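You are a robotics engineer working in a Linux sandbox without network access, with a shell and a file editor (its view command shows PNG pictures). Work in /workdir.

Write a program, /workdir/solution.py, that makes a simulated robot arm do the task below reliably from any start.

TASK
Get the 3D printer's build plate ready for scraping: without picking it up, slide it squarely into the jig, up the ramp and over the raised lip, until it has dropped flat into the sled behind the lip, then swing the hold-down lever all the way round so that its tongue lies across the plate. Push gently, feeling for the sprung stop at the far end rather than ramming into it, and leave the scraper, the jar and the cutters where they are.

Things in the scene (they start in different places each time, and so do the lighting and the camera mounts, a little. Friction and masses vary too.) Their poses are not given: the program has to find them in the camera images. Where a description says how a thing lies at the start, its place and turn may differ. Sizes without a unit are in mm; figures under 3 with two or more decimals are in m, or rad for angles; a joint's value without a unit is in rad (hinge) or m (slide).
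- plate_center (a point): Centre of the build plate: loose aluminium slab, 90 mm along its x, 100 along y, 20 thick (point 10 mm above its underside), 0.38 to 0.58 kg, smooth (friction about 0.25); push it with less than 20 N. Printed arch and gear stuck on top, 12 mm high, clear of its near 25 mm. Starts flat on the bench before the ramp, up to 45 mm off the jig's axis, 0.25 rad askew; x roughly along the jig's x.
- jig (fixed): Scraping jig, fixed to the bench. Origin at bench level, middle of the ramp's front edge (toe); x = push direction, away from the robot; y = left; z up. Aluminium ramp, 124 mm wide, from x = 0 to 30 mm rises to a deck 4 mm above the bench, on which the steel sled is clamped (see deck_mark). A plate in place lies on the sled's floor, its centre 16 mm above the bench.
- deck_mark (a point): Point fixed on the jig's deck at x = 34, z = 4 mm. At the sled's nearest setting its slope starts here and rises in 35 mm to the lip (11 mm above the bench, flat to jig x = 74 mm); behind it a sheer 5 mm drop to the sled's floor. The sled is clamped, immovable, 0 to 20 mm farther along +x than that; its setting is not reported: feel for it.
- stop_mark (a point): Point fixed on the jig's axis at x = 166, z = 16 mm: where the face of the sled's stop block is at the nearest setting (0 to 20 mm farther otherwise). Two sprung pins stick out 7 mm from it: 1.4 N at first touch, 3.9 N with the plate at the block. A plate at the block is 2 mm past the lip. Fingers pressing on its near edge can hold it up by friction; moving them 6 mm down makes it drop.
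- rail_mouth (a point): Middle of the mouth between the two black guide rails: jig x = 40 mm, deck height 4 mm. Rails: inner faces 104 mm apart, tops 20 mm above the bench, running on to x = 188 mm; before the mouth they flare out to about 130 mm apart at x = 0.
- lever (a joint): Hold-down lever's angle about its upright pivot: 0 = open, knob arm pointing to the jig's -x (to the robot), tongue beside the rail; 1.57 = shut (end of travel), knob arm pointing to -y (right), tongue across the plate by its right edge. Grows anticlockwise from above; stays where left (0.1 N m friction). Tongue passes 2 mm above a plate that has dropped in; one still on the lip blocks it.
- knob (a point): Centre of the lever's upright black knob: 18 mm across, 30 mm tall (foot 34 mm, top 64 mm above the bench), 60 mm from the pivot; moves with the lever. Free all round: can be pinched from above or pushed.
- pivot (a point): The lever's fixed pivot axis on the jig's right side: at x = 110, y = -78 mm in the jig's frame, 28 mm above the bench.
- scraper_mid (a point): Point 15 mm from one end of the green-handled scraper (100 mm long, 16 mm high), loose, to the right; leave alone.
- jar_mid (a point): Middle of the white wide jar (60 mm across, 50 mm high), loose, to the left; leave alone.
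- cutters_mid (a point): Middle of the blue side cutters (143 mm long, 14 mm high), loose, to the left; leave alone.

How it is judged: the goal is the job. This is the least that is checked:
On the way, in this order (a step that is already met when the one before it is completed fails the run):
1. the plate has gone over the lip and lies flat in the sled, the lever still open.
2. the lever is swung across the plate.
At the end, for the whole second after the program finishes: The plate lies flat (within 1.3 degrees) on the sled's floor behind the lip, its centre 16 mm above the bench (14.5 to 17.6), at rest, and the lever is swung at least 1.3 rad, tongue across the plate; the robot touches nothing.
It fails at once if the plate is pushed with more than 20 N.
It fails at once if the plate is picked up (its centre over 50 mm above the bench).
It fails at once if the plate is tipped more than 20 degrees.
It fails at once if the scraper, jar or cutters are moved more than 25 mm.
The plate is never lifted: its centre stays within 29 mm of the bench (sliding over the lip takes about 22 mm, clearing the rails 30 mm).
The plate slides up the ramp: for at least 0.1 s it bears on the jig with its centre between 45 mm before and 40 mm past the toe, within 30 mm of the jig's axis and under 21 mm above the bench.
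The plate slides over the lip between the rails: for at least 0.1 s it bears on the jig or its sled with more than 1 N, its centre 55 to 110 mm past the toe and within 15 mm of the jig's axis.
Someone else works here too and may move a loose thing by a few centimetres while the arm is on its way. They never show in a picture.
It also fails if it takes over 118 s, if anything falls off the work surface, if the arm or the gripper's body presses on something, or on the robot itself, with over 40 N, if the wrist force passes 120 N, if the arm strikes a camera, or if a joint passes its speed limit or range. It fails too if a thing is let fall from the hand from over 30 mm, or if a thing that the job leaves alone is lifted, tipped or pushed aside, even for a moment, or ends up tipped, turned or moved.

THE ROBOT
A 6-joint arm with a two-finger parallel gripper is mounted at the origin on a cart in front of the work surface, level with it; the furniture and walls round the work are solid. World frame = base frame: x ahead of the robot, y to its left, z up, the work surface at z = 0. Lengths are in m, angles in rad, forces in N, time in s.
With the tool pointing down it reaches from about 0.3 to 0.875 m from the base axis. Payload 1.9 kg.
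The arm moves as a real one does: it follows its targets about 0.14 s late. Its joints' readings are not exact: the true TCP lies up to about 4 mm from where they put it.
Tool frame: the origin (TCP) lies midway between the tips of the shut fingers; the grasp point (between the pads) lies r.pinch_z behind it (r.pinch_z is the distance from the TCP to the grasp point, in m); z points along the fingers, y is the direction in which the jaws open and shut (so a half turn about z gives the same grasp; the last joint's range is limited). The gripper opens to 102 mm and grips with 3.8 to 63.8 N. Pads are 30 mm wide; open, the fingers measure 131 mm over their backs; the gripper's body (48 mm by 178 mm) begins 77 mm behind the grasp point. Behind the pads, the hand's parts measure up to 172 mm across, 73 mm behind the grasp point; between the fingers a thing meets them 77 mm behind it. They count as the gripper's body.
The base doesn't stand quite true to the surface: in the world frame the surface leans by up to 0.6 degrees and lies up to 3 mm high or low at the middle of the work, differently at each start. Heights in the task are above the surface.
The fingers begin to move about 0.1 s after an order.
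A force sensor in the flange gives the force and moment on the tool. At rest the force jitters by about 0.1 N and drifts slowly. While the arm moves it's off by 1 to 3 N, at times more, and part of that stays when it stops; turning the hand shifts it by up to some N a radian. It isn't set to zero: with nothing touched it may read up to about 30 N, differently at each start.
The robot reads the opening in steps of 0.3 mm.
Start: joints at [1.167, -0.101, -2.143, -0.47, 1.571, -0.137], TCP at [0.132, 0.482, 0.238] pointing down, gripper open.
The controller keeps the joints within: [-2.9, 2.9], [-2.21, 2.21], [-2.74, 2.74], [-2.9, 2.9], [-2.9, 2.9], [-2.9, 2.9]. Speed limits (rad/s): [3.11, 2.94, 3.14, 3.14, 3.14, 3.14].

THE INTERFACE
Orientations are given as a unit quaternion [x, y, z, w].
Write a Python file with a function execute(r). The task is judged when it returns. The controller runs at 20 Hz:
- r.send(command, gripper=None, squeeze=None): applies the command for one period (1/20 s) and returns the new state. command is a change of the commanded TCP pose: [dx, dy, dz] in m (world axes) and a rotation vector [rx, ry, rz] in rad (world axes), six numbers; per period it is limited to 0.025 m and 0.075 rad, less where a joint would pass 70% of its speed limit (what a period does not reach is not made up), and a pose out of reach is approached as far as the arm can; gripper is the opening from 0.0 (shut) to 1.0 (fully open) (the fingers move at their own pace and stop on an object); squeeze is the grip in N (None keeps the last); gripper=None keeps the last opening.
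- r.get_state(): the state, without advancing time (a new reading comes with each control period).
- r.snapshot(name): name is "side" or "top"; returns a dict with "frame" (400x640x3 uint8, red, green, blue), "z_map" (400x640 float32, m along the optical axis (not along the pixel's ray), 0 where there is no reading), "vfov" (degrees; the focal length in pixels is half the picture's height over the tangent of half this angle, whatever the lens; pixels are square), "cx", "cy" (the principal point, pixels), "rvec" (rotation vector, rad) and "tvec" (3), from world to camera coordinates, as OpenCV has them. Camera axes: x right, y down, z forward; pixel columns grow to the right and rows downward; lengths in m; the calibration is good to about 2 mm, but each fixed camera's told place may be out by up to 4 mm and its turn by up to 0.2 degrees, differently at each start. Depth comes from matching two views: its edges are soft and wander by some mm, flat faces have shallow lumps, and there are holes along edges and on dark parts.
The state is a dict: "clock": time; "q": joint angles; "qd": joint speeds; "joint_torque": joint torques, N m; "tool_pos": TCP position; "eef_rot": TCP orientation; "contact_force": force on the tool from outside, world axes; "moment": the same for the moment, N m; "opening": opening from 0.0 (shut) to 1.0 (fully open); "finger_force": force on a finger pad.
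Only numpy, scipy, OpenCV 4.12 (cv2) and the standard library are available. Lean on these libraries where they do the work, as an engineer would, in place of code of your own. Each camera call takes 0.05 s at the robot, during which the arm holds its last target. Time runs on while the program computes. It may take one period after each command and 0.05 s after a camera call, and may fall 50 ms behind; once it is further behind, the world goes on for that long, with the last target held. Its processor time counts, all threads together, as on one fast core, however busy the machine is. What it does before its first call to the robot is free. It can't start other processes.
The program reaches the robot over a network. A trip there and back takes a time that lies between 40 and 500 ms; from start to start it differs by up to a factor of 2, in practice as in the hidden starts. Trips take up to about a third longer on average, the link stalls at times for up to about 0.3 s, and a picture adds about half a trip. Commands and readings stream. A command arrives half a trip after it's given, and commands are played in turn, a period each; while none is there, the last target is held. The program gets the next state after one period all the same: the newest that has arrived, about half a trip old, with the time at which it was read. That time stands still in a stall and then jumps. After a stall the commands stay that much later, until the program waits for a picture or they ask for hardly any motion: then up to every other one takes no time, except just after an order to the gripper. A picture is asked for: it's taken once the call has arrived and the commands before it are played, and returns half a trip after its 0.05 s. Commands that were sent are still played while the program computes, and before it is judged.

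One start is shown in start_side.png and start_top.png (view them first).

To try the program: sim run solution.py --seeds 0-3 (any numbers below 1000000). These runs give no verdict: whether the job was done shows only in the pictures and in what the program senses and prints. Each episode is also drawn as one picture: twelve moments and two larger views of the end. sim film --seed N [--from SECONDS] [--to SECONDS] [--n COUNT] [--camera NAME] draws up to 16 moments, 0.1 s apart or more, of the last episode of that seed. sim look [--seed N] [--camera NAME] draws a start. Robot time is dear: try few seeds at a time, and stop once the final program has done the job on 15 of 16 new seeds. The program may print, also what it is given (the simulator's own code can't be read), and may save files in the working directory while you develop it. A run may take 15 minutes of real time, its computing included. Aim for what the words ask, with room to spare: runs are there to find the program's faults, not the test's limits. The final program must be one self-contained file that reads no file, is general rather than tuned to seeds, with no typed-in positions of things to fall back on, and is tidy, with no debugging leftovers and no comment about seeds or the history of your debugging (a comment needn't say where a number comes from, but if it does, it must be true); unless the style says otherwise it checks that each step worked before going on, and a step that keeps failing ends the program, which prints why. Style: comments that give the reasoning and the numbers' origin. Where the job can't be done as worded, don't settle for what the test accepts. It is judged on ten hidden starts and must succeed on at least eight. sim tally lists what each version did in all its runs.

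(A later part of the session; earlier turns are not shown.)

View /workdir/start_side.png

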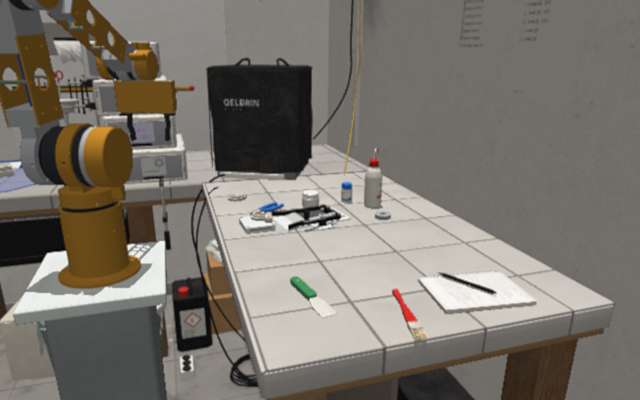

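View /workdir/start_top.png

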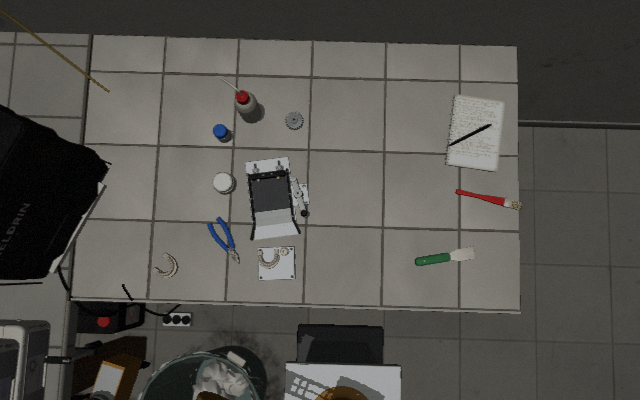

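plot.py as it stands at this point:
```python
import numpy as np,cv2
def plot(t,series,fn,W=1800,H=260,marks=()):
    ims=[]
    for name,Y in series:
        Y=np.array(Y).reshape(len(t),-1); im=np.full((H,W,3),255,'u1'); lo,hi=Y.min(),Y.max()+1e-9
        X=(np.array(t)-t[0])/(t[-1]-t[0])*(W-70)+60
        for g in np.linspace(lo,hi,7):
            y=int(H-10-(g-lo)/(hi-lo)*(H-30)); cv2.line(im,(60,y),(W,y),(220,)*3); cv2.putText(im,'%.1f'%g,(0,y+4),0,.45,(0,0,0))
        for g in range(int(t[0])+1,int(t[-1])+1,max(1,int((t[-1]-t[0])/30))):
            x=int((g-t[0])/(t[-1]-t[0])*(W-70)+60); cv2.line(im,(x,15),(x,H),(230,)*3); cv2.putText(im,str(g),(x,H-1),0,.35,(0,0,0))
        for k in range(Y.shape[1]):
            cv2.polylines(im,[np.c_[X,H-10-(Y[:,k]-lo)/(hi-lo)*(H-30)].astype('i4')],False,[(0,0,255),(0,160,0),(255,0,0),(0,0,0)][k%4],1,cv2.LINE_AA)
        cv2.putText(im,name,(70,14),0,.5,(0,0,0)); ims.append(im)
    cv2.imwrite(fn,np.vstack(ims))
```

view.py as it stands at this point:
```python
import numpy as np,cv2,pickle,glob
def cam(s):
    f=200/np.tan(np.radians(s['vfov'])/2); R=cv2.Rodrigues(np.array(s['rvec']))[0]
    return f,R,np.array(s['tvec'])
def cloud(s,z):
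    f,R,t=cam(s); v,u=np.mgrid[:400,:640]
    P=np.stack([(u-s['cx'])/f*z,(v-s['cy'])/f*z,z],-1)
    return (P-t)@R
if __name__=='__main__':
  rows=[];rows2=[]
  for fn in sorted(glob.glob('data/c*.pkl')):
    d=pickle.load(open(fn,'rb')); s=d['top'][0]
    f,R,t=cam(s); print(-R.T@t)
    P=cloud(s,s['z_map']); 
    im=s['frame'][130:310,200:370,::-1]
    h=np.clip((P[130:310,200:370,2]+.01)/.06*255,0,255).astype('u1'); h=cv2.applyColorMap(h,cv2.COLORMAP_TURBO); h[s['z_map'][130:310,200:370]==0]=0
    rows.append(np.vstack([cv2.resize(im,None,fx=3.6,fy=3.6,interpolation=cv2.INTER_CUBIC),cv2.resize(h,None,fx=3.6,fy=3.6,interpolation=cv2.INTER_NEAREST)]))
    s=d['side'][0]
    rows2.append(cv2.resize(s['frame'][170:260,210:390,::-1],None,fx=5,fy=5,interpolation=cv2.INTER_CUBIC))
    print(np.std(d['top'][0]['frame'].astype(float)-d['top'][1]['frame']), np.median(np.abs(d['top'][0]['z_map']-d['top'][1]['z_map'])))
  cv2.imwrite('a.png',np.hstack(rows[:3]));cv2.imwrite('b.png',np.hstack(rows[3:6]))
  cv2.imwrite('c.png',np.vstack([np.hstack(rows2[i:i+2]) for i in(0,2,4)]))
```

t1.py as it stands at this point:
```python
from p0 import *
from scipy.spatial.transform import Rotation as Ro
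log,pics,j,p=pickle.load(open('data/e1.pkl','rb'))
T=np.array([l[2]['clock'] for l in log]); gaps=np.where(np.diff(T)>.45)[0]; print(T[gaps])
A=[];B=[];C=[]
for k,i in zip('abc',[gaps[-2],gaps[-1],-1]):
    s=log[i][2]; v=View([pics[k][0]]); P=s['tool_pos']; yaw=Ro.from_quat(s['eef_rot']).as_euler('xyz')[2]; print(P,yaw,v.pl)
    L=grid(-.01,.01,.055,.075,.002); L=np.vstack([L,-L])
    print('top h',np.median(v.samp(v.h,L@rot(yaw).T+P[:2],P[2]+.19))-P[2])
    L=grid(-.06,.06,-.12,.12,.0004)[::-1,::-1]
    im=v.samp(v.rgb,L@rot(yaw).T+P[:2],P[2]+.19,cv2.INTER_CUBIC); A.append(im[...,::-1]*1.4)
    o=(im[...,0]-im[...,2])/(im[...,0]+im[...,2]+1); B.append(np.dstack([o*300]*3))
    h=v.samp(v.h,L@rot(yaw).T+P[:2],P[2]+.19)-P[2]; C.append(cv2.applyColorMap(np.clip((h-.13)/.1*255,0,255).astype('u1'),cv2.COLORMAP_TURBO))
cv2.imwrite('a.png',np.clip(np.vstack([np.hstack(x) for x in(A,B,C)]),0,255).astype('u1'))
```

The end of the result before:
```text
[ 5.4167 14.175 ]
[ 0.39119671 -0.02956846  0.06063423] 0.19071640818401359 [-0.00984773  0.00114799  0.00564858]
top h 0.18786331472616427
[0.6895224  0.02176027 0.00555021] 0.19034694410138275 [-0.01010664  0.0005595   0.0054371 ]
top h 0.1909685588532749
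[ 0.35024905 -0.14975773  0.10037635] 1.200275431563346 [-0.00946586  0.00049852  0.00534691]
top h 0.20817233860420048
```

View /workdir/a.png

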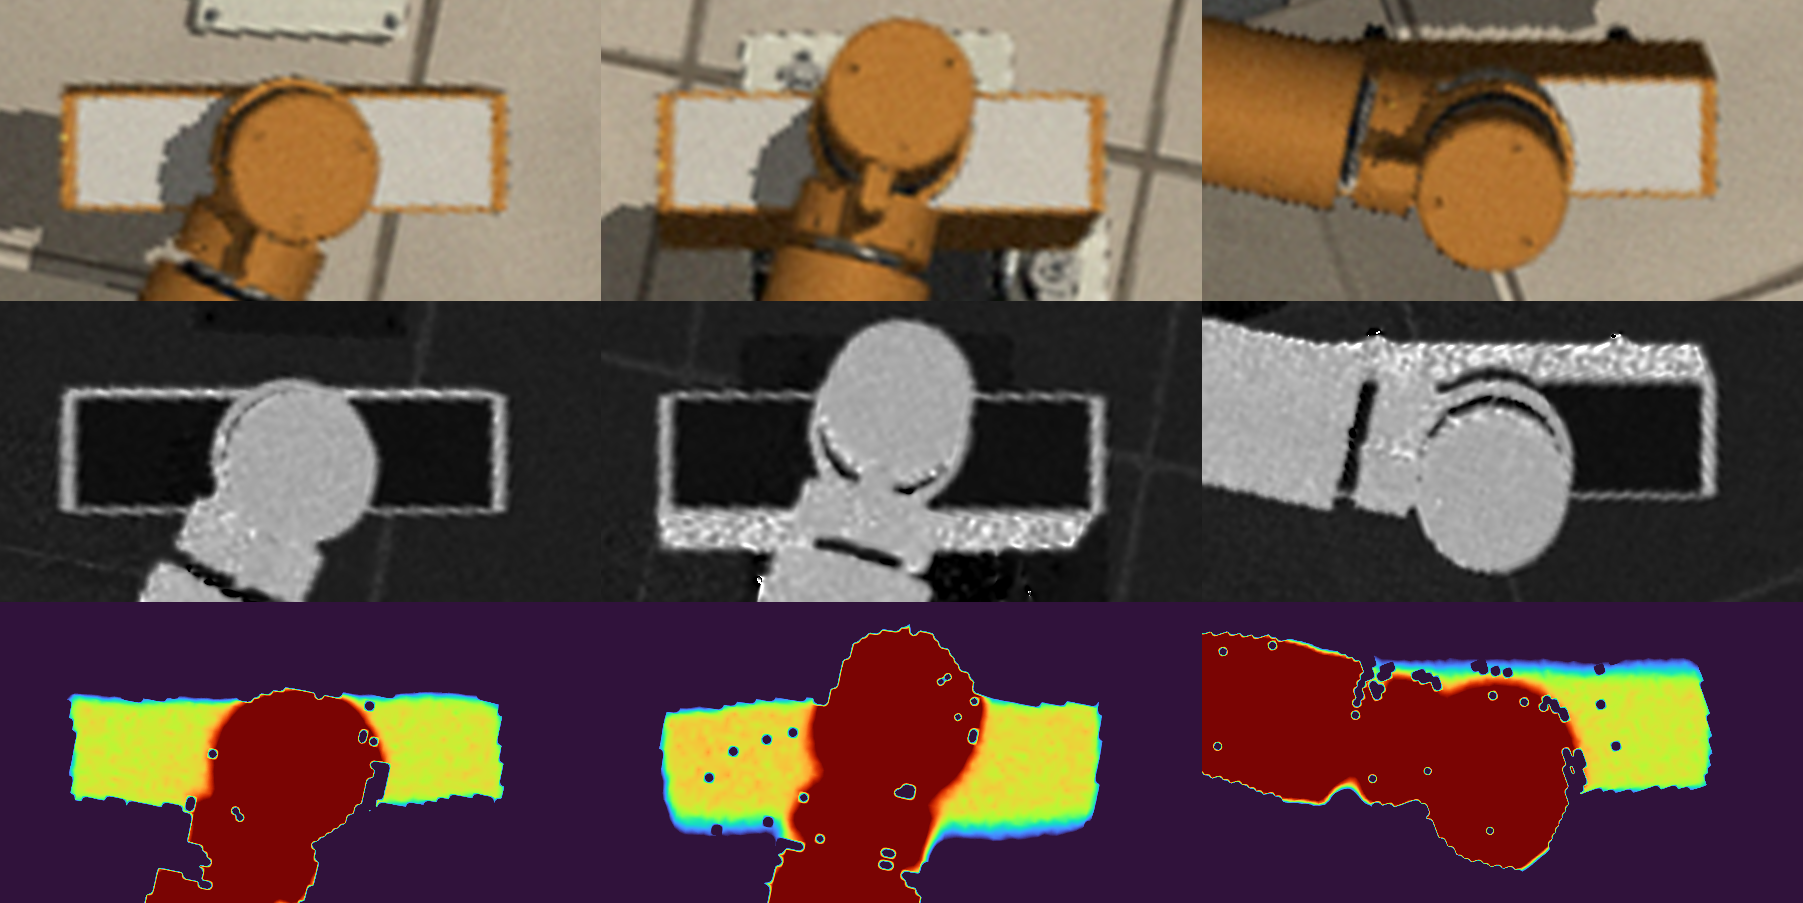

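```bash
cd /workdir; cat > solution.py <<'E'
"""Slide the build plate into the scraping jig and shut the hold-down lever.

1. Find the jig, the sled's lip and the lever with the top camera.
2. Tie the arm to the camera: sight the gripper's lid, touch the sled's floor.
3. Square the plate on the jig's axis, sliding it on the bench in a light pinch.
4. Push it in with two fingers, feel for the sprung stop, and let it drop.
5. Push the knob round to the end of its travel.

Lengths are in m. Poses are (x, y, height, yaw) in the jig's frame unless noted.
Dimensions are the task's, except those marked as measured.
"""
import cv2
import numpy as np
from scipy import optimize
from scipy.spatial.transform import Rotation

PERIOD = 0.05
LAST_RETRY = 80.0             # s: a step begun again later could not end by 118 s

PLATE_HALF = np.array([0.045, 0.050])
PLATE_THICK = 0.020
SCREWS = np.array([[x, y] for x in (-0.038, 0.038) for y in (-0.043, 0.043)])  # measured
FLOOR_Z, LIP_Z = 0.006, 0.011
LIP_NEAREST, SLED_TRAVEL = 0.074, 0.020
PIN_LENGTH = 0.007
PAST_LIP = 0.002              # a plate at the block is this far past the lip
PIVOT = np.array([0.110, -0.078])
LEVER_ARM, KNOB_RADIUS, LEVER_SHUT = 0.060, 0.009, 1.57

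FULL_OPENING = 0.102
PAD_HALF_WIDTH = 0.015
FINGER_THICK = 0.010          # at the tip, measured by touching both rails
LID_HALF = np.array([0.022, 0.083])   # grey lid of the gripper's body, measured
LID_Z = 0.190                 # the lid's height above the TCP, measured
TRAVEL_Z = 0.080              # clears the knob (64 mm), the tallest thing near the jig

# The arm is stiff (20 N/mm, measured) and answers 0.35 to 0.5 s late, so each mm/s
# at which it meets something solid costs up to 10 N. That sets the feeling speeds.
TOUCH_SPEED = 0.002
BLOCK_SPEED = 0.0006


class StepFailed(Exception):
    """A step did not work; the text says why."""


def rot(angle):
    return np.array([[np.cos(angle), -np.sin(angle)], [np.sin(angle), np.cos(angle)]])


def place(pose, points):
    """Points given in the planar frame pose = (x, y, yaw), in that frame's parent."""
    return np.asarray(points) @ rot(pose[2]).T + pose[:2]


def grid(x0, x1, y0, y1, step):
    xs, ys = np.arange(x0, x1 + 1e-9, step), np.arange(y0, y1 + 1e-9, step)
    return np.stack(np.meshgrid(xs, ys, indexing="ij"), axis=-1)


def circle(radius, count):
    angles = np.linspace(0, 2 * np.pi, count, endpoint=False)
    return radius * np.c_[np.cos(angles), np.sin(angles)]


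def knob_at(angle):
    return PIVOT - LEVER_ARM * np.array([np.cos(angle), np.sin(angle)])


# ---------------------------------------------------------------- seeing

class View:
    """Averaged pictures of one camera, with heights above the bench."""

    def __init__(self, shots, bench=None):
        shot = shots[0]
        rows, cols = shot["z_map"].shape
        self.focal = rows / 2 / np.tan(np.radians(shot["vfov"]) / 2)
        self.centre = np.array([shot["cx"], shot["cy"]])
        self.turn = Rotation.from_rotvec(np.array(shot["rvec"])).as_matrix()
        self.shift = np.array(shot["tvec"])
        self.rgb = np.mean([s["frame"] for s in shots], axis=0, dtype=np.float32)
        self.grey = self.rgb.mean(axis=2)
        depths = np.array([s["z_map"] for s in shots])
        readings = (depths > 0).sum(axis=0)
        depth = depths.sum(axis=0) / np.maximum(readings, 1)
        rays = (np.dstack(np.meshgrid(np.arange(cols), np.arange(rows))) - self.centre) / self.focal
        cloud = (np.dstack([rays * depth[..., None], depth]) - self.shift) @ self.turn
        self.xy = cloud[..., :2]
        self.bench = self._fit_bench(cloud[readings > 0]) if bench is None else bench
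        height = cloud[..., 2] - self.bench_z(self.xy)
        self.height = np.where(readings > 0, height, 0).astype(np.float32)

    @staticmethod
    def _fit_bench(points):
        """Plane z = ax + by + c through the points near z = 0 within the arm's reach."""
        reach = np.hypot(points[:, 0], points[:, 1])
        points = points[(abs(points[:, 2]) < 0.02) & (reach > 0.3) & (reach < 0.875)][::5]
        basis = np.c_[points[:, :2], np.ones(len(points))]
        return optimize.least_squares(lambda p: basis @ p - points[:, 2], np.zeros(3),
                                      jac=lambda p: basis.copy(), loss="cauchy", f_scale=0.004).x

    def bench_z(self, xy):
        return xy @ self.bench[:2] + self.bench[2]

    def sample(self, image, xy, height):
        """The image's values at the world places xy, taken at a height above the bench."""
        points = np.concatenate([xy, (self.bench_z(xy) + height)[..., None]], axis=-1)
        points = points @ self.turn.T + self.shift
        pixels = (points[..., :2] / points[..., 2:] * self.focal + self.centre).astype(np.float32)
        values = cv2.remap(image, pixels.reshape(-1, xy.shape[-2], 2), None, cv2.INTER_CUBIC)
        return values.reshape(xy.shape[:-1])


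def match_shape(image, places, shape, half_size, yaws):
    """Best (correlation, pose) of shape(points) in an image sampled on the grid places."""
    step = places[1, 0, 0] - places[0, 0, 0]
    n = round(half_size / step)
    patch = grid(-n * step, n * step, -n * step, n * step, step)
    found = []
    for yaw in yaws:
        template = shape(patch @ rot(yaw)).astype(np.float32)
        scores = cv2.matchTemplate(image, template, cv2.TM_CCOEFF_NORMED)
        i, j = np.unravel_index(scores.argmax(), scores.shape)
        found.append((scores[i, j], np.r_[places[i + n, j + n], yaw]))
    return max(found, key=lambda item: item[0])


def rail_y(x):
    """Centre line of a rail (6 mm thick, measured), flaring by 13 mm before the mouth."""
    return 0.055 + np.clip(0.040 - x, 0, None) * 13 / 40


def find_lever(view, jig):
    """The lever's angle: where on its arc the black knob is."""
    angles = np.arange(-0.1, 1.75, 0.01)
    disc = np.vstack([circle(0.007, 12), circle(0.004, 6)])
    points = place(jig, np.array([knob_at(a) + disc for a in angles]))
    shade = view.sample(view.grey, points, 0.049).mean(axis=1)
    if shade.min() > 0.5 * np.percentile(shade, 80):
        raise StepFailed("the lever's knob is not to be seen")
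    return angles[shade.argmin()]


def find_jig(view):
    """The jig's world pose (x, y, yaw) and the x of the lip's sheer edge in its frame."""
    places = grid(0.3, 0.95, -0.45, 0.45, 0.003)
    grey = view.sample(view.grey, places, 0.015)
    bench_grey = np.median(grey)
    middle = 0.095

    def dark_parts(p):
        x, y = p[..., 0] + middle, abs(p[..., 1])
        rails = (x > 0) & (x < 0.188) & (abs(y - rail_y(x)) < 0.0035)
        return rails + 0.7 * ((x > 0.084) & (x < 0.190) & (y < 0.0515))

    score, pose = match_shape(np.clip(1 - grey / (0.75 * bench_grey), 0, 1), places,
                              dark_parts, 0.12, np.arange(-0.6, 0.61, 0.03))
    if score < 0.55:
        raise StepFailed(f"the jig is not to be seen (match {score:.2f})")
    rough = np.r_[place(pose, [-middle, 0]), pose[2]]

    # The sled's place varies, so refine on the fixed black parts alone: the rails give
    # y and yaw, the flares and the knob's distance from the pivot give x. Clipping the
    # grey at the level of a shadow keeps shadows from pulling at the fit.
    clipped = np.minimum(view.grey / bench_grey, 0.55).astype(np.float32)
    xs = np.arange(0.002, 0.180, 0.002)
    rails = np.vstack([np.c_[xs, side * rail_y(xs) + across]
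                       for side in (-1, 1) for across in (-0.002, 0.002)])
    rim = circle(KNOB_RADIUS - 0.001, 60)

    def shade(p):
        return (view.sample(clipped, place(p[:3], rails), 0.013).sum()
                + view.sample(clipped, place(p[:3], knob_at(p[3]) + rim), 0.049).sum())

    fits = []
    for along in (-0.006, 0, 0.006):
        start = np.r_[place(rough, [along, 0]), rough[2], 0]
        start[3] = find_lever(view, rough)
        simplex = start + np.vstack([np.zeros(4), np.diag([0.003, 0.002, 0.015, 0.04])])
        fits.append(optimize.minimize(shade, start, method="Nelder-Mead", options={
            "initial_simplex": simplex, "xatol": 2e-4, "fatol": 0.02}))
    jig = min(fits, key=lambda fit: fit.fun).x[:3]

    # The lip's edge is where the bright steel gives way to the dark floor.
    strip = grid(LIP_NEAREST - 0.012, LIP_NEAREST + SLED_TRAVEL + 0.012, -0.035, 0.035, 0.0005)
    profile = view.sample(view.grey, place(jig, strip), LIP_Z).mean(axis=1)
    halfway = (profile[:8].mean() + profile[-8:].mean()) / 2
    lip = strip[np.flatnonzero(profile > halfway)[-1], 0, 0] + 0.00025
    if not -0.005 < lip - LIP_NEAREST < SLED_TRAVEL + 0.005:
        raise StepFailed("the sled's lip is not where the jig allows it")
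    return jig, lip


def fit_screws(view, jig, guess, top, reach):
    """The plate's pose in the jig's frame from its four dark screws, within reach of a guess."""
    places = grid(-0.07, 0.07, -0.07, 0.07, 0.0005)
    grey = view.sample(view.grey, place(jig, place(guess, places)), top)
    log = np.log(np.maximum(grey, 5))
    # A spot is darker than its surroundings (4.5 mm away) on all sides; a shadow's edge is not.
    around = [np.roll(log, tuple(d), (0, 1)) for d in np.round(circle(9, 8)).astype(int)]
    spots = cv2.GaussianBlur(np.clip(np.min(around, axis=0) - log, 0, None), (0, 0), 2)
    shifts = grid(-reach, reach, -reach, reach, 0.0005).reshape(-1, 2)
    found = []
    for yaw in np.arange(-0.08, 0.081, 0.005):
        cells = np.round((shifts[:, None] + SCREWS @ rot(yaw).T + 0.07) / 0.0005).astype(int)
        scores = spots[cells[..., 0], cells[..., 1]].mean(axis=1)
        found.append((scores.max(), np.r_[place(guess, shifts[scores.argmax()]), guess[2] + yaw]))
    score, pose = max(found, key=lambda item: item[0])
    if score < 0.06:
        raise StepFailed(f"the plate's screws are not to be seen (contrast {score:.2f})")
    return pose


def find_plate(view, jig):
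    """The pose of the plate on the bench, in the jig's frame."""
    places = grid(-0.25, 0.10, -0.20, 0.20, 0.002)
    height = view.sample(view.height, place(jig, places), PLATE_THICK)
    height = np.where(height > 0.045, 0, np.clip(height, 0, PLATE_THICK))  # taller: arm or jar
    score, pose = match_shape(height, places, lambda p: (abs(p) < PLATE_HALF).all(axis=-1),
                              0.076, np.arange(-0.69, 0.7, 0.03))
    if score < 0.7:
        raise StepFailed(f"the plate is not to be seen before the ramp (match {score:.2f})")
    return fit_screws(view, jig, pose, PLATE_THICK, 0.006)


def plate_blob(view, jig, plate):
    """Mean place of all that is plate-high round the plate: a cheap test for its being moved."""
    near = np.linalg.norm(view.xy - place(jig, plate[:2]), axis=-1) < 0.085
    return view.xy[near & (view.height > 0.012) & (view.height < 0.030)].mean(axis=0)


def find_hand(view, pose, height):
    """Where the camera sees the TCP (world x, y, height), given the arm's own idea of it.

    The mark is the edge between the grey lid and its orange rim, away from the wrist.
    A colour ratio shows it equally well in light and shade.
    """
    red, blue = view.rgb[..., 0], view.rgb[..., 2]
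    orange = np.clip((red - blue) / (red + blue + 1), 0.15, 0.45)
    edge = [(x, y, np.sign(x), 0) for x in (-LID_HALF[0], LID_HALF[0])
            for y in np.arange(0.052, LID_HALF[1], 0.002)]
    edge += [(x, LID_HALF[1], 0, 1) for x in np.arange(-0.020, 0.021, 0.002)]
    edge = np.vstack([edge, -np.array(edge)])
    outside, inside = (edge[:, :2] + d * edge[:, 2:] for d in (0.0012, -0.0012))
    lid = height + LID_Z
    shift = np.zeros(2)
    for reach, step in ((0.018, 0.001), (0.0015, 0.00025)):
        shifts = shift + grid(-reach, reach, -reach, reach, step).reshape(-1, 1, 2)
        scores = (view.sample(orange, place(pose, outside + shifts), lid)
                  - view.sample(orange, place(pose, inside + shifts), lid)).mean(axis=1)
        shift = shifts[scores.argmax(), 0]
    if scores.max() < 0.08:
        raise StepFailed(f"the gripper's lid is not to be seen (contrast {scores.max():.2f})")
    patch = grid(-0.010, 0.010, 0.055, 0.072, 0.002)
    seen = view.sample(view.height, place(pose, np.vstack([patch, -patch]) + shift), lid)
    return np.r_[place(pose, shift), np.median(seen) - LID_Z]


# ---------------------------------------------------------------- moving

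class Arm:
    """Moves the downward-pointing hand in the jig's frame, as the camera sees that frame."""

    def __init__(self, robot, jig, bench):
        self.robot, self.jig, self.bench = robot, jig, bench
        self.error = np.zeros(3)      # true (seen or felt) TCP minus the arm's reading
        self.state = robot.get_state()
        self.fresh = True
        self.command = self._reading()

    def _reading(self):
        x_axis = Rotation.from_quat(self.state["eef_rot"]).apply([1, 0, 0])
        return np.r_[self.state["tool_pos"], np.arctan2(x_axis[1], x_axis[0])]

    def _to_arm(self, pose):
        xy = place(self.jig, pose[:2])
        z = xy @ self.bench[:2] + self.bench[2] + pose[2]
        return np.r_[np.r_[xy, z] - self.error, pose[3] + self.jig[2]]

    def _to_jig(self, reading):
        x, y, z = reading[:3] + self.error
        xy = np.array([x, y])
        return np.r_[(xy - self.jig[:2]) @ rot(self.jig[2]),
                     z - xy @ self.bench[:2] - self.bench[2], reading[3] - self.jig[2]]

    @property
    def pose(self):
        return self._to_jig(self._reading())

    @property
    def target(self):
        return self._to_jig(self.command)

    @property
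    def force(self):
        """Force on the tool along the jig's axes, not zeroed."""
        force = self.state["contact_force"]
        return np.r_[force[:2] @ rot(self.jig[2]), force[2]]

    @property
    def gap(self):
        return self.state["opening"] * FULL_OPENING

    def step(self, pose, **grip):
        change = self._to_arm(pose) - self.command
        clock = self.state["clock"]
        self.state = self.robot.send([*change[:3], 0, 0, change[3]], **grip)
        self.command = self.command + change
        self.fresh = self.state["clock"] > clock

    def hold(self, seconds, **grip):
        """Stand still; returns the mean force of the second half of that time."""
        forces = []
        for _ in range(round(seconds / PERIOD)):
            self.step(self.target, **grip)
            forces.append(self.force)
        return np.mean(forces[len(forces) // 2:], axis=0)

    def settle(self):
        """Wait until the readings, which come late, show the arm at rest at its target."""
        for _ in range(60):
            self.step(self.target)
            miss = abs(self._reading() - self.command)
            if miss[:3].max() < 0.0012 and miss[3] < 0.01 and abs(self.state["qd"]).max() < 0.012:
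                return
        raise StepFailed(f"the arm stays {1000 * miss[:3].max():.1f} mm off its target")

    def move(self, pose, speed=0.3, **grip):
        """Straight move with a smooth start and stop (at most 0.7 m/s2 and 1.2 rad/s)."""
        start = self.target
        change = np.asarray(pose) - start
        length = np.linalg.norm(change[:3])
        seconds = max(1.5 * length / speed, np.sqrt(6 * length / 0.7), 1.5 * abs(change[3]) / 1.2, 0.2)
        for u in np.linspace(0, 1, int(seconds / PERIOD) + 2)[1:]:
            self.step(start + change * u * u * (3 - 2 * u), **grip)

    def rise(self, height=TRAVEL_Z):
        x, y, _, yaw = self.target
        self.move([x, y, height, yaw])

    def feel(self, path, start, end, speed, met):
        """Follow path(s) from start to end at speed (a number or a function of s).

        Stops and returns True as soon as met() is true. It pauses while the link stalls,
        so that it never runs on blind.
        """
        s = start
        while s < end:
            if self.fresh:
                s = min(end, s + PERIOD * (speed(s) if callable(speed) else speed))
            self.step(np.asarray(path(s)))
            if met():
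                return True
        return False


# ---------------------------------------------------------------- the job

class Job:
    def __init__(self, robot):
        self.robot = robot
        view = View([robot.snapshot("top") for _ in range(2)])
        self.bench = view.bench
        self.jig, self.lip = find_jig(view)
        self.plate = find_plate(view, self.jig)
        self.arm = Arm(robot, self.jig, self.bench)
        self.sled_error = None

    def look(self, camera="top", count=1):
        return View([self.robot.snapshot(camera) for _ in range(count)], self.bench)

    def sight_hand(self, view):
        """Correct the arm's x and y by the camera; returns the hand's height by depth."""
        x, y, height, yaw = self.arm.pose
        told = place(self.jig, [x, y])
        seen = find_hand(view, np.r_[told, yaw + self.jig[2]], height)
        self.arm.error[:2] += seen[:2] - told
        return seen[2]

    def go_to_lookout(self):
        """Stand behind the plate's starting place, where the hand hides neither plate nor jig."""
        x, y = self.plate[0] - 0.100, self.plate[1]
        while np.linalg.norm(place(self.jig, [x, y])) < 0.32:   # keep inside the arm's reach
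            x += 0.002
        self.arm.rise()
        self.arm.move([x, y, TRAVEL_Z, 0])
        self.arm.settle()

    def calibrate(self):
        """Camera and arm disagree by up to about 10 mm, and the job leaves only 5 or 6."""
        arm = self.arm
        x = self.lip + 0.040
        arm.move([x, 0, TRAVEL_Z + 0.02, 0], speed=0.4, gripper=0.4)
        arm.rise(0.040)
        arm.settle()
        arm.error[2] += self.sight_hand(self.look()) - arm.pose[2]
        # Depth gives the height to about 3 mm; the sled's floor gives it exactly.
        arm.move([x, 0, FLOOR_Z + 0.006, 0])
        arm.settle()
        zero = arm.hold(0.2)
        if not arm.feel(lambda s: [x, 0, FLOOR_Z - s, 0], -0.006, 0.008, TOUCH_SPEED,
                        lambda: arm.force[2] - zero[2] > 3):
            raise StepFailed("the fingers did not find the sled's floor")
        arm.error[2] += FLOOR_Z - arm.pose[2]
        self.sled_error = arm.error.copy()

    def survey(self):
        """From the lookout, find the hand and the plate afresh: someone may have moved it."""
        self.go_to_lookout()
        view = self.look(count=2)
        self.sight_hand(view)
        self.plate = find_plate(view, self.jig)

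    def square_plate(self):
        """Bring the plate onto the jig's axis, square to it.

        There is too little run-up to steer it by pushing, and the cutters or the scraper may
        lie close beside it. So the jaws go down before and behind it (102 mm over 90) and
        slide it along the bench.
        """
        arm, plate = self.arm, self.plate
        # Take hold off-centre if the front finger would otherwise come near a rail's tip.
        front_y = place(plate, [0.056, 0])[1]
        aside = np.clip(np.clip(front_y, -0.035, 0.035) - front_y, -0.030, 0.030)
        x, y = place(plate, [0, aside])
        yaw = plate[2] + np.pi / 2
        before = plate_blob(self.look("side"), self.jig, plate)
        arm.move([x, y, 0.050, yaw], gripper=1.0)
        arm.settle()
        if np.linalg.norm(plate_blob(self.look("side"), self.jig, plate) - before) > 0.008:
            raise StepFailed("the plate was moved while the hand came")

        # Pass the level of the plate's top slowly, in case a finger is over it.
        zero = arm.hold(0.2)
        arm.rise(PLATE_THICK + 0.003)
        arm.settle()
        if arm.feel(lambda s: [x, y, PLATE_THICK - s, yaw], -0.003, 0.003, TOUCH_SPEED,
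                    lambda: arm.force[2] - zero[2] > 3):
            raise StepFailed("a finger came down on the plate")
        grip_z = 0.009
        arm.rise(grip_z)

        # 6 N a pad is twice what sliding the heaviest plate takes, with equal frictions.
        for opening in np.linspace(1, 0.82, 12):
            arm.step(arm.target, gripper=opening, squeeze=6)
        arm.hold(0.7)
        try:
            if abs(arm.gap - 2 * PLATE_HALF[0]) > 0.004:
                raise StepFailed(f"the jaws closed to {1000 * arm.gap:.0f} mm, not on the plate")
            # Draw back until every corner is 12 mm short of the rails' tips, then go across.
            overhang = PLATE_HALF @ abs(rot(plate[2])[0])
            back = max(0, plate[0] + overhang + 0.012)
            if back > 0:
                arm.move([x - back, y, grip_z, yaw], speed=0.03)
            arm.move([plate[0] - back, aside, grip_z, np.pi / 2], speed=0.04)
            self.plate = np.array([plate[0] - back, 0, 0])
        finally:
            arm.hold(0.3)
            arm.hold(0.6, gripper=1.0)

    def align_plate(self):
        """Square the plate until the camera shows it in line."""
        for _ in range(4):
            self.survey()
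            # The flare takes up 13 mm more than the 2 mm of play between the rails.
            if abs(self.plate[1]) < 0.004 and abs(self.plate[2]) < 0.04:
                return
            if self.arm.state["clock"] > LAST_RETRY:
                break
            try:
                self.square_plate()
            except StepFailed as failure:
                print(f"Looking again: {failure}")
        raise StepFailed("the plate could not be lined up with the jig")

    def push_pose(self, edge):
        """Hand pose that has the pads' front edges at x = edge.

        The tips rise with the plate's near face (0 to 20 mm up on the bench, 11 to 31 on the
        lip) and end high enough to go 6 mm down and still clear the lip.
        """
        height = np.interp(edge, [0, 0.030, self.lip - 0.020], [0.009, 0.013, LIP_Z + 0.010])
        return np.array([edge - PAD_HALF_WIDTH, 0, height, 0])

    def push_plate(self):
        """Push with two spread fingers, which keep the plate square, as far as the stop."""
        arm = self.arm
        edge = self.plate[0] - PLATE_HALF[0] - 0.008
        # 50 mm open, the fingers' backs stay 12 mm clear of the rails.
        arm.move(self.push_pose(edge) + [0, 0, 0.035, 0], gripper=0.050 / FULL_OPENING, squeeze=20)
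        arm.hold(0.3)
        arm.move(self.push_pose(edge), speed=0.05)
        arm.settle()
        zero = arm.hold(0.3)

        def push():
            return zero[0] - arm.force[0]

        # The arm's error changes along the way; end with the one sighted over the sled.
        start_error, pins = arm.error.copy(), self.lip + PAST_LIP - PIN_LENGTH

        def path(s):
            share = np.clip((s - edge) / (pins - edge), 0, 1)
            arm.error = start_error + share * (self.sled_error - start_error)
            return self.push_pose(s)

        def speed(s):
            return np.interp(s, [pins - 0.012, pins - 0.005, pins + 0.003, pins + 0.004],
                             [0.012, 0.002, 0.002, BLOCK_SPEED])

        if not arm.feel(path, edge, pins + 0.012, speed, lambda: push() > 8):
            raise StepFailed("no stop")
        x, y, z, yaw = arm.pose
        print("stop", x + PAD_HALF_WIDTH - self.lip)
        arm.move(arm.target - [0.0004, 0, 0, 0])
        arm.hold(0.5)
        arm.move(arm.target - [0, 0, 0.006, 0], speed=0.008)
        arm.hold(0.5)
        arm.move(arm.target - [0.010, 0, 0, 0], speed=0.008)

    def check_seated(self):
        self.go_to_lookout()
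        view = self.look(count=2)
        seat = np.array([self.lip + PLATE_HALF[0], 0, 0])
        pose = fit_screws(view, self.jig, seat, FLOOR_Z + PLATE_THICK, 0.012)
        print("seat", pose - seat)
        self.lever = find_lever(view, self.jig)

    def knob_pose(self, angle, gap=0.0):
        """Hand pose with the back of the shut fingers flat against the knob's trailing side."""
        behind = (KNOB_RADIUS + FINGER_THICK + gap) * np.array([-np.sin(angle), np.cos(angle)])
        return np.r_[knob_at(angle) + behind, 0.043, angle]

    def shut_lever(self):
        arm = self.arm
        start = self.knob_pose(self.lever, 0.007)
        arm.move([*start[:2], TRAVEL_Z, start[3]], gripper=0.0, squeeze=20)
        arm.error = self.sled_error.copy()
        arm.move(start, speed=0.08)
        arm.settle()
        zero = arm.hold(0.3)
        arm.move(self.knob_pose(self.lever), speed=0.02)
        if arm.feel(self.knob_pose, self.lever, LEVER_SHUT - 0.1, 0.3,
                    lambda: np.linalg.norm(arm.force - zero) > 15):
            raise StepFailed("the lever is blocked")
        zero = arm.hold(0.8)
        if not arm.feel(self.knob_pose, LEVER_SHUT - 0.1, LEVER_SHUT + 0.12, TOUCH_SPEED / LEVER_ARM,
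                        lambda: zero[0] - arm.force[0] > 4):
            raise StepFailed("no lever end")
        angle = arm.pose[3]
        arm.move(self.knob_pose(angle, 0.008))
        self.go_to_lookout()
        print("lever", angle, find_lever(self.look(), self.jig))


def execute(r):
    try:
        job = Job(r)
        job.calibrate()
        job.align_plate()
        job.push_plate()
        job.check_seated()
        job.shut_lever()
    except StepFailed as failure:
        print(f"Stopped: {failure}.")
E
cat > t2.py <<'E'
from solution import *
import pickle,glob,time
A=[]
for fn in sorted(glob.glob('data/c*.pkl')):
    d=pickle.load(open(fn,'rb')); t=time.time(); v=View(d['top'][:2]); t1=time.time()
    jig,lip=find_jig(v); t2=time.time(); p=find_plate(v,jig); t3=time.time(); lv=find_lever(v,jig)
    print(v.bench.round(4),jig.round(4),round(lip,4),p.round(4),round(lv,2),np.diff([t,t1,t2,t3]).round(2),[plate_blob(View([s],v.bench),jig,p).round(4) for s in d['side']])
    L=grid(-.15,.21,-.11,.09,.0004)[::-1,::-1]
    im=np.clip(np.dstack([v.sample(np.ascontiguousarray(v.rgb[...,k]),place(jig,L),.02) for k in(2,1,0)])*1.4,0,255).astype('u1')
    px=lambda q:np.c_[(.09-q[:,1])/.0004,(.21-q[:,0])/.0004].round().astype('i4')
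    xs=np.linspace(0,.188,48)
    for s in(-1,1): cv2.polylines(im,[px(np.c_[xs,s*rail_y(xs)])],False,(0,0,255))
    cv2.polylines(im,[px(np.array([[lip,-.05],[lip,.05]]))],False,(0,0,255))
    cv2.polylines(im,[px(place(p,PLATE_HALF*[[1,1],[1,-1],[-1,-1],[-1,1]]))],True,(0,0,255))
    for q in px(np.vstack([place(p,SCREWS),PIVOT,knob_at(lv)])): cv2.circle(im,tuple(map(int,q)),2,(0,0,255),-1)
    A.append(im)
cv2.imwrite('a.png',np.vstack([np.hstack(A[:3]),np.hstack(A[3:6])]))
log,pics,j,p=pickle.load(open('data/e1.pkl','rb'))
T=np.array([l[2]['clock'] for l in log]); gaps=np.where(np.diff(T)>.45)[0]
v0=View(pickle.load(open(sorted(glob.glob('data/c*.pkl'))[0],'rb'))['top'][:2]); jig,lip=find_jig(v0)
for k,i in zip('ab',gaps):
    P=log[i][2]['tool_pos']; t=time.time();h=find_hand(View([pics[k][0]],v0.bench),np.r_[P[:2],.19],P[2]); e=h-P; print(e,time.time()-t)
for P in ([0.71842173,0.02722602],[0.68336453,0.0528289],[0.69949924,-0.02962006]): print((P+e[:2]-jig[:2])@rot(jig[2]), lip+.092-.015)
E
python3 t2.py
```

View /workdir/a.png

```text
[-0.008   0.0015  0.0044] [ 0.5583 -0.0053  0.1984] 0.0848 [-0.0805 -0.0076 -0.05  ] -0.0 [0.08 0.13 0.06] [array([ 0.4826, -0.0466]), array([ 0.484 , -0.0457])]
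[0.0008 0.005  0.0028] [ 0.4912  0.0653 -0.2186] 0.0843 [-0.0754  0.0372  0.12  ] 0.29 [0.05 0.11 0.06] [array([0.4173, 0.104 ]), array([0.4191, 0.1045])]
Traceback (most recent call last):
  File "/workdir/t2.py", line 6, in <module>
    jig,lip=find_jig(v); t2=time.time(); p=find_plate(v,jig); t3=time.time(); lv=find_lever(v,jig)
            ~~~~~~~~^^^
  File "/workdir/solution.py", line 179, in find_jig
    start[3] = find_lever(view, rough)
               ~~~~~~~~~~^^^^^^^^^^^^^
  File "/workdir/solution.py", line 141, in find_lever
    raise StepFailed("the lever's knob is not to be seen")
solution.StepFailed: the lever's knob is not to be seen
```

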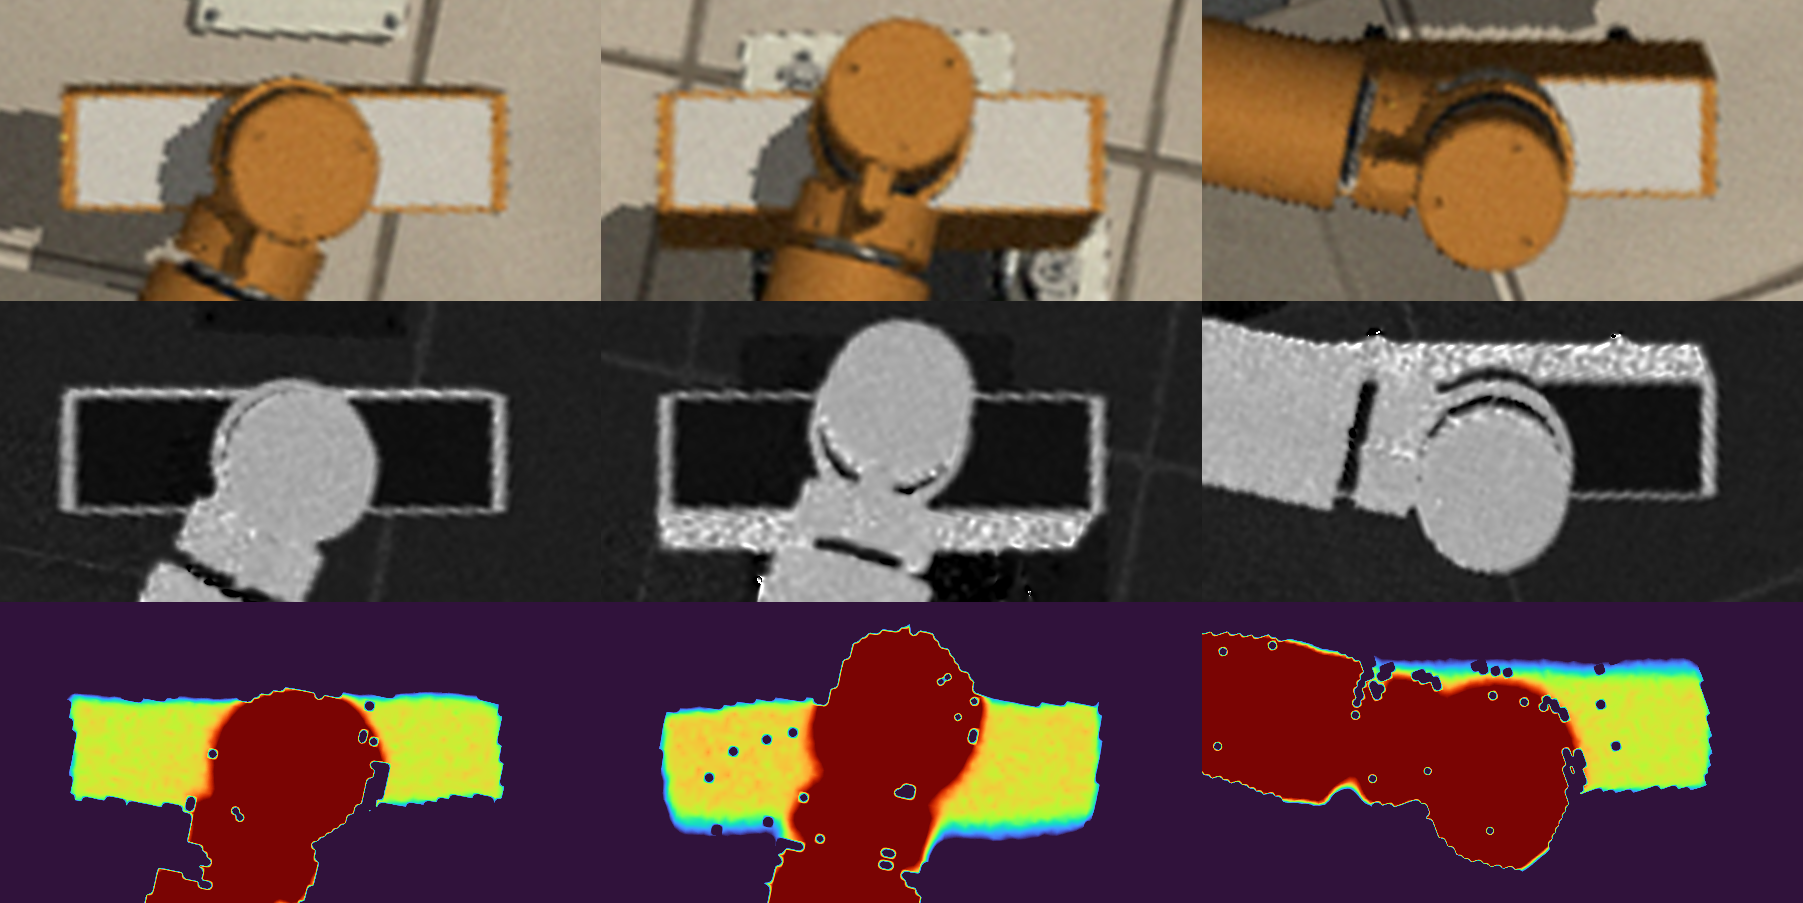

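```bash
cd /workdir; python3 - <<'E'
s=open('solution.py').read()
a=s.index('def find_lever'); b=s.index('def find_jig')
s=s[:a]+'''def darkest_on_arc(view, jig):
    """The lever angle at which the knob's place is darkest, and how dark against the rest."""
    angles = np.arange(-0.1, 1.75, 0.01)
    disc = np.vstack([circle(0.007, 12), circle(0.004, 6)])
    points = place(jig, np.array([knob_at(a) + disc for a in angles]))
    shade = view.sample(view.grey, points, KNOB_Z).mean(axis=1)
    return angles[shade.argmin()], shade.min() / np.percentile(shade, 80)


def find_lever(view, jig):
    """The lever's angle, from its black knob."""
    angle, shade = darkest_on_arc(view, jig)
    if shade > 0.5:
        raise StepFailed("the lever's knob is not to be seen")
    return angle


'''+s[b:]
s=s.replace('''    for along in (-0.006, 0, 0.006):
        start = np.r_[place(rough, [along, 0]), rough[2], 0]
        start[3] = find_lever(view, rough)
''','''    for along in np.linspace(-0.5, 0.5, 5) * SLED_TRAVEL:
        start = np.r_[place(rough, [along, 0]), rough[2]]
        start = np.r_[start, darkest_on_arc(view, start)[0]]
''').replace("+ rim), 0.049)","+ rim), KNOB_Z)").replace("LEVER_ARM, KNOB_RADIUS, LEVER_SHUT = 0.060, 0.009, 1.57","LEVER_ARM, LEVER_SHUT = 0.060, 1.57\nKNOB_RADIUS, KNOB_Z = 0.009, 0.049")
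open('solution.py','w').write(s)
E
python3 t2.py
```

View /workdir/a.png

```text
[-0.008   0.0015  0.0044] [ 0.5582 -0.0054  0.1988] 0.0848 [-0.0804 -0.0071 -0.05  ] -0.0 [0.05 0.1  0.05] [array([ 0.4826, -0.0466]), array([ 0.484 , -0.0457])]
[0.0008 0.005  0.0028] [ 0.4913  0.0652 -0.2192] 0.0843 [-0.0754  0.0372  0.12  ] 0.29 [0.04 0.11 0.05] [array([0.4173, 0.104 ]), array([0.4191, 0.1045])]
[ 0.0104 -0.0005 -0.0069] [0.5468 0.0701 0.0293] 0.0878 [-0.0841 -0.0067 -0.165 ] 0.02 [0.04 0.09 0.05] [array([0.4621, 0.0561]), array([0.4624, 0.0536])]
[ 0.0055  0.008  -0.0004] [ 0.5568  0.0625 -0.1832] 0.0788 [-0.0772  0.0219 -0.21  ] 0.19 [0.04 0.09 0.04] [array([0.4792, 0.0907]), array([0.4776, 0.0883])]
[-0.0067 -0.0027  0.0038] [ 0.5176  0.0476 -0.1936] 0.0903 [-0.0774 -0.0113 -0.155 ] 0.15 [0.04 0.14 0.06] [array([0.4366, 0.0338]), array([0.4359, 0.0326])]
[ 0.0001  0.0087 -0.0062] [ 0.517   0.1723 -0.0977] 0.0743 [-0.0846 -0.0104 -0.23  ] 0.3 [0.05 0.14 0.06] [array([0.4154, 0.1457]), array([0.4191, 0.1406])]
[-0.00147308  0.00633581 -0.00197101] 0.0547785758972168
[-2.73837645e-03  7.61996026e-03 -2.44223422e-05] 0.05210685729980469
[0.16229779 0.00834436] 0.16175
[0.13298643 0.04036559] 0.16175
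[ 0.13252295 -0.04364599] 0.16175
```

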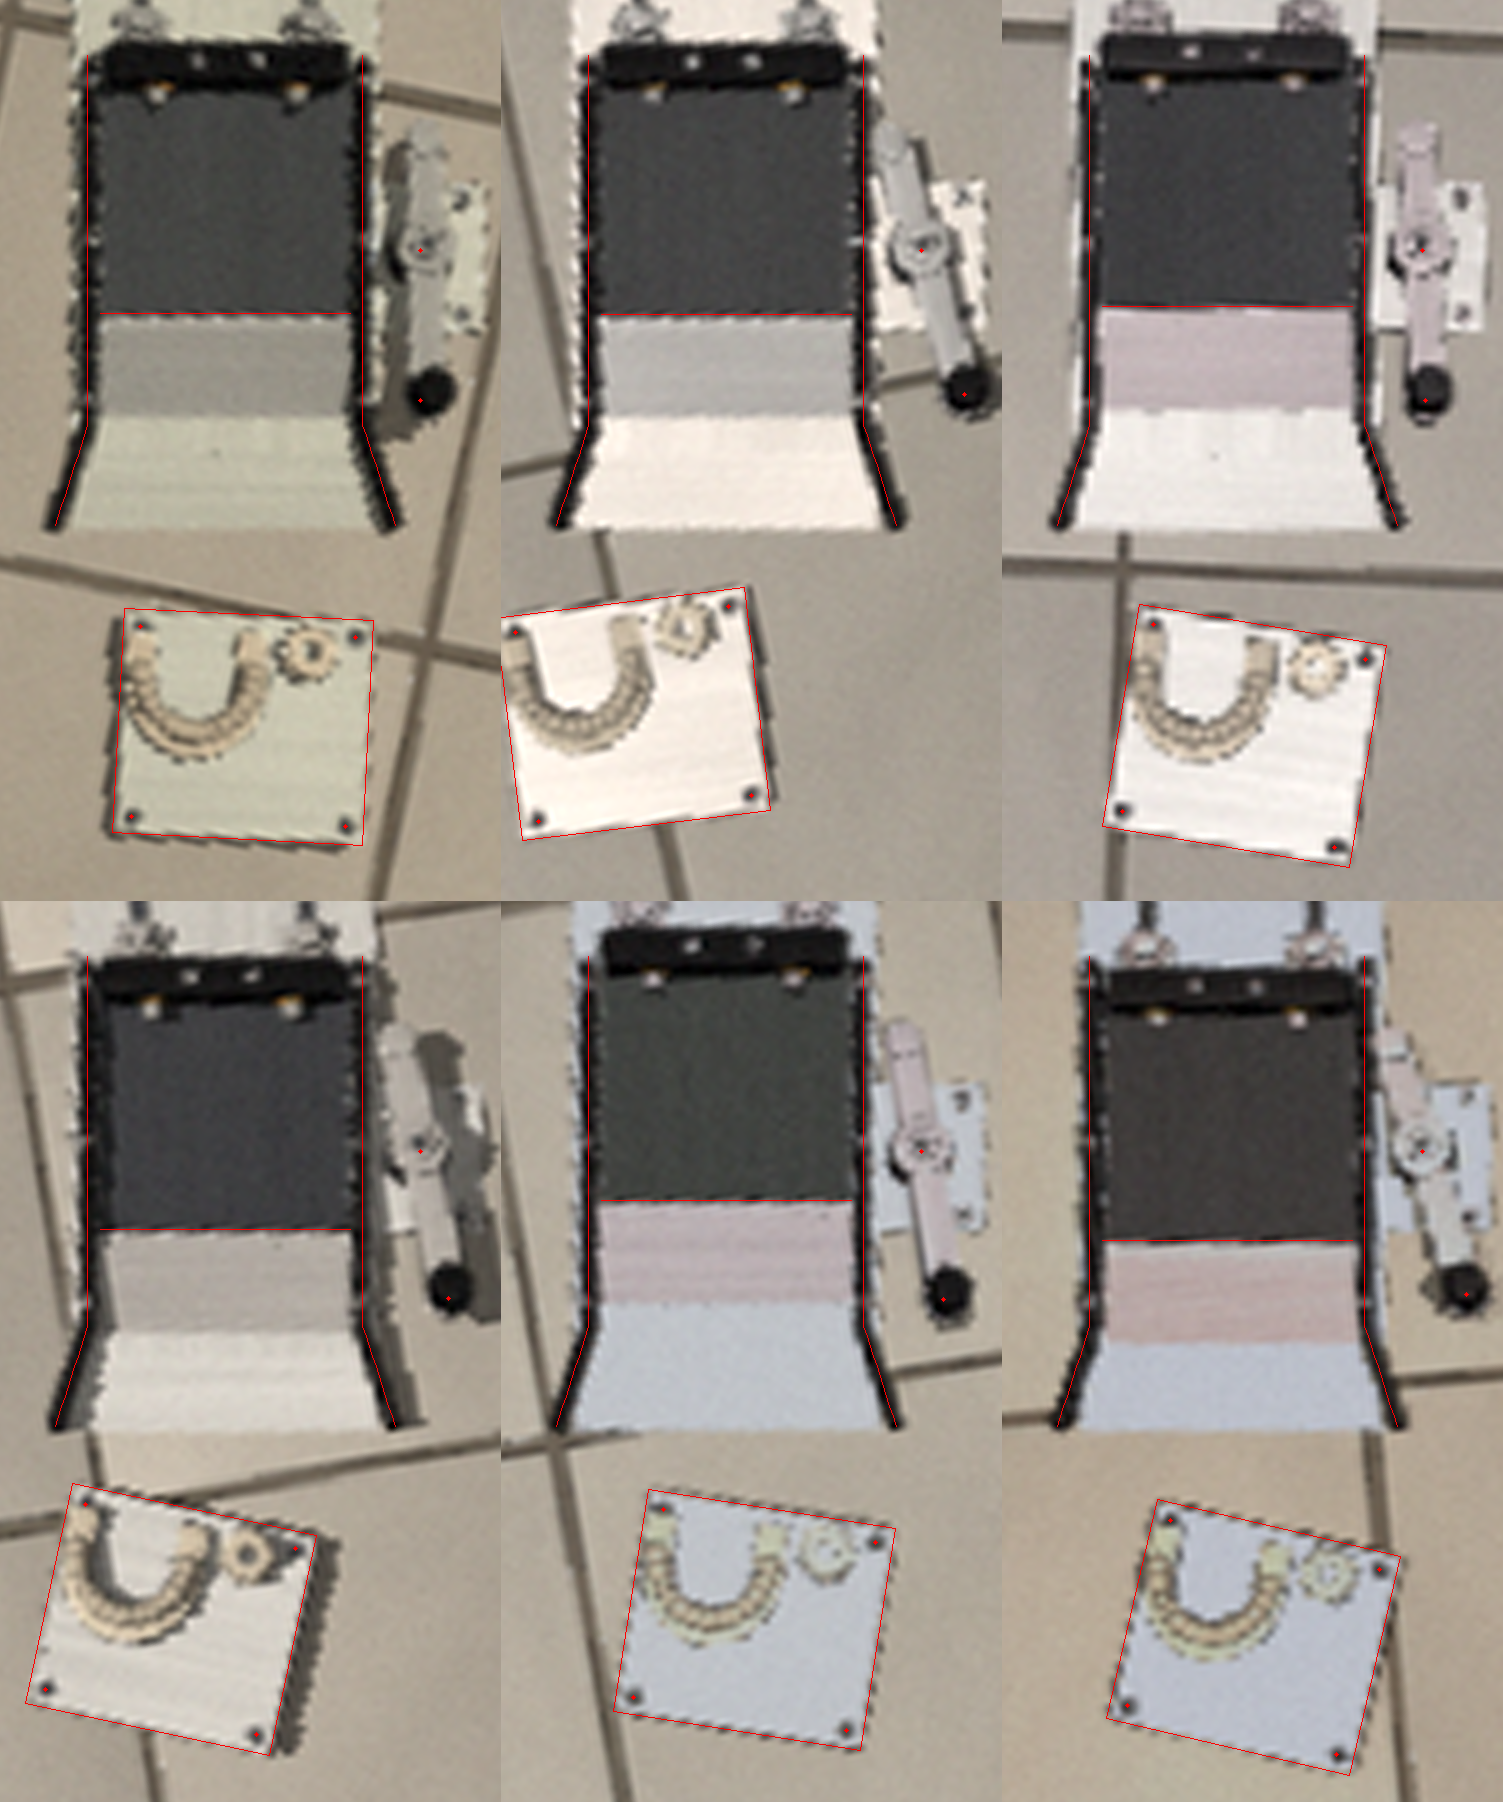

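```bash
cd /workdir; sed -i 's/- before) > 0.008/- before) > 0.012/' solution.py; cat > wrap.txt <<'E'

import pickle as _pk, os as _os, sys as _sys
_exec=execute; _log=[]; _pics=[]; _J={}
_step=Arm.step
def _s(self,pose,**g):
    _step(self,pose,**g); f=_sys._getframe(1)
    while f and not isinstance(f.f_locals.get('self'),Job): f=f.f_back
    _log.append((f.f_code.co_name,self.state['clock'],self.target,self.pose,self.force,self.gap,self.state['finger_force']))
Arm.step=_s
def _w(n):
    f=getattr(Job,n)
    def g(self,*a,**k):
        _J.update(jig=self.jig,lip=self.lip,bench=self.bench); p=self.plate
        o=f(self,*a,**k); print('%.1f'%self.arm.state['clock'],n,'err',(self.arm.error*1e3).round(1),*(('plate',(p*1e3).round(1),'->',(self.plate*1e3).round(1)) if n=='survey' else ())); return o
    setattr(Job,n,g)
for _n in('calibrate','survey','square_plate','push_plate','shut_lever'): _w(_n)
class _R:
    def __init__(s,r): s.r=r; s.send=r.send; s.get_state=r.get_state
    def snapshot(s,n):
        x=s.r.snapshot(n); _pics.append((n,len(_log),x)); return x
def execute(r):
    try: _exec(_R(r))
    finally:
        fn='data/r%04d_%04d.pkl'%(_J['jig'][0]*1e4,(_J['jig'][1]+.5)*1e4) if _J else 'data/rfail%d.pkl'%_os.getpid(); print(fn,_J.get('lip')); _pk.dump((_log,_pics,_J),open(fn,'wb'))
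E
cat > pl.py <<'E'
import pickle,sys,numpy as np
from plot import plot
log,pics,J=pickle.load(open(sys.argv[1],'rb'))
if len(sys.argv)>2: log=[l for l in log if l[0] in sys.argv[2].split(',')]
if len(sys.argv)>3: log=[l for l in log if float(sys.argv[3])<l[1]<float(sys.argv[4])]
t=[l[1] for l in log]; C,P,F=[np.array([l[k] for l in log]) for k in(2,3,4)]
plot(t,[('F',F-F[0]),('x edge-lip',(P[:,0]+.015-J['lip'])*1e3),('y,z',P[:,1:3]*1e3),('gap,ff',[(l[5]*1e3,l[6]*10) for l in log])],'a.png',H=300)
E
cat solution.py wrap.txt > dev.py; sim run dev.py --seeds 0
```

```text
seed 0: ran (27.53 s, 0.05 s of it while the program computed)
  peaks (forces smoothed over 0.04 s; joint_speed as a share of its limit): {'wrist_N': 24.42, 'joint_speed': 0.4}
  printed:
    8.7 calibrate err [ 2.7  2.7 -0.1]
    12.2 survey err [ 3.1  2.6 -0.1] plate [-75.4  37.2 120. ] -> [-75.4  37.3 125. ]
    Looking again: the arm stays 1.3 mm off its target
    Stopped: the arm stays 1.4 mm off its target.
    data/r4912_5652.pkl 0.08425000000000002
seed 0 drawn, picture: /workdir/pics/film_8_0.png
1 run
```

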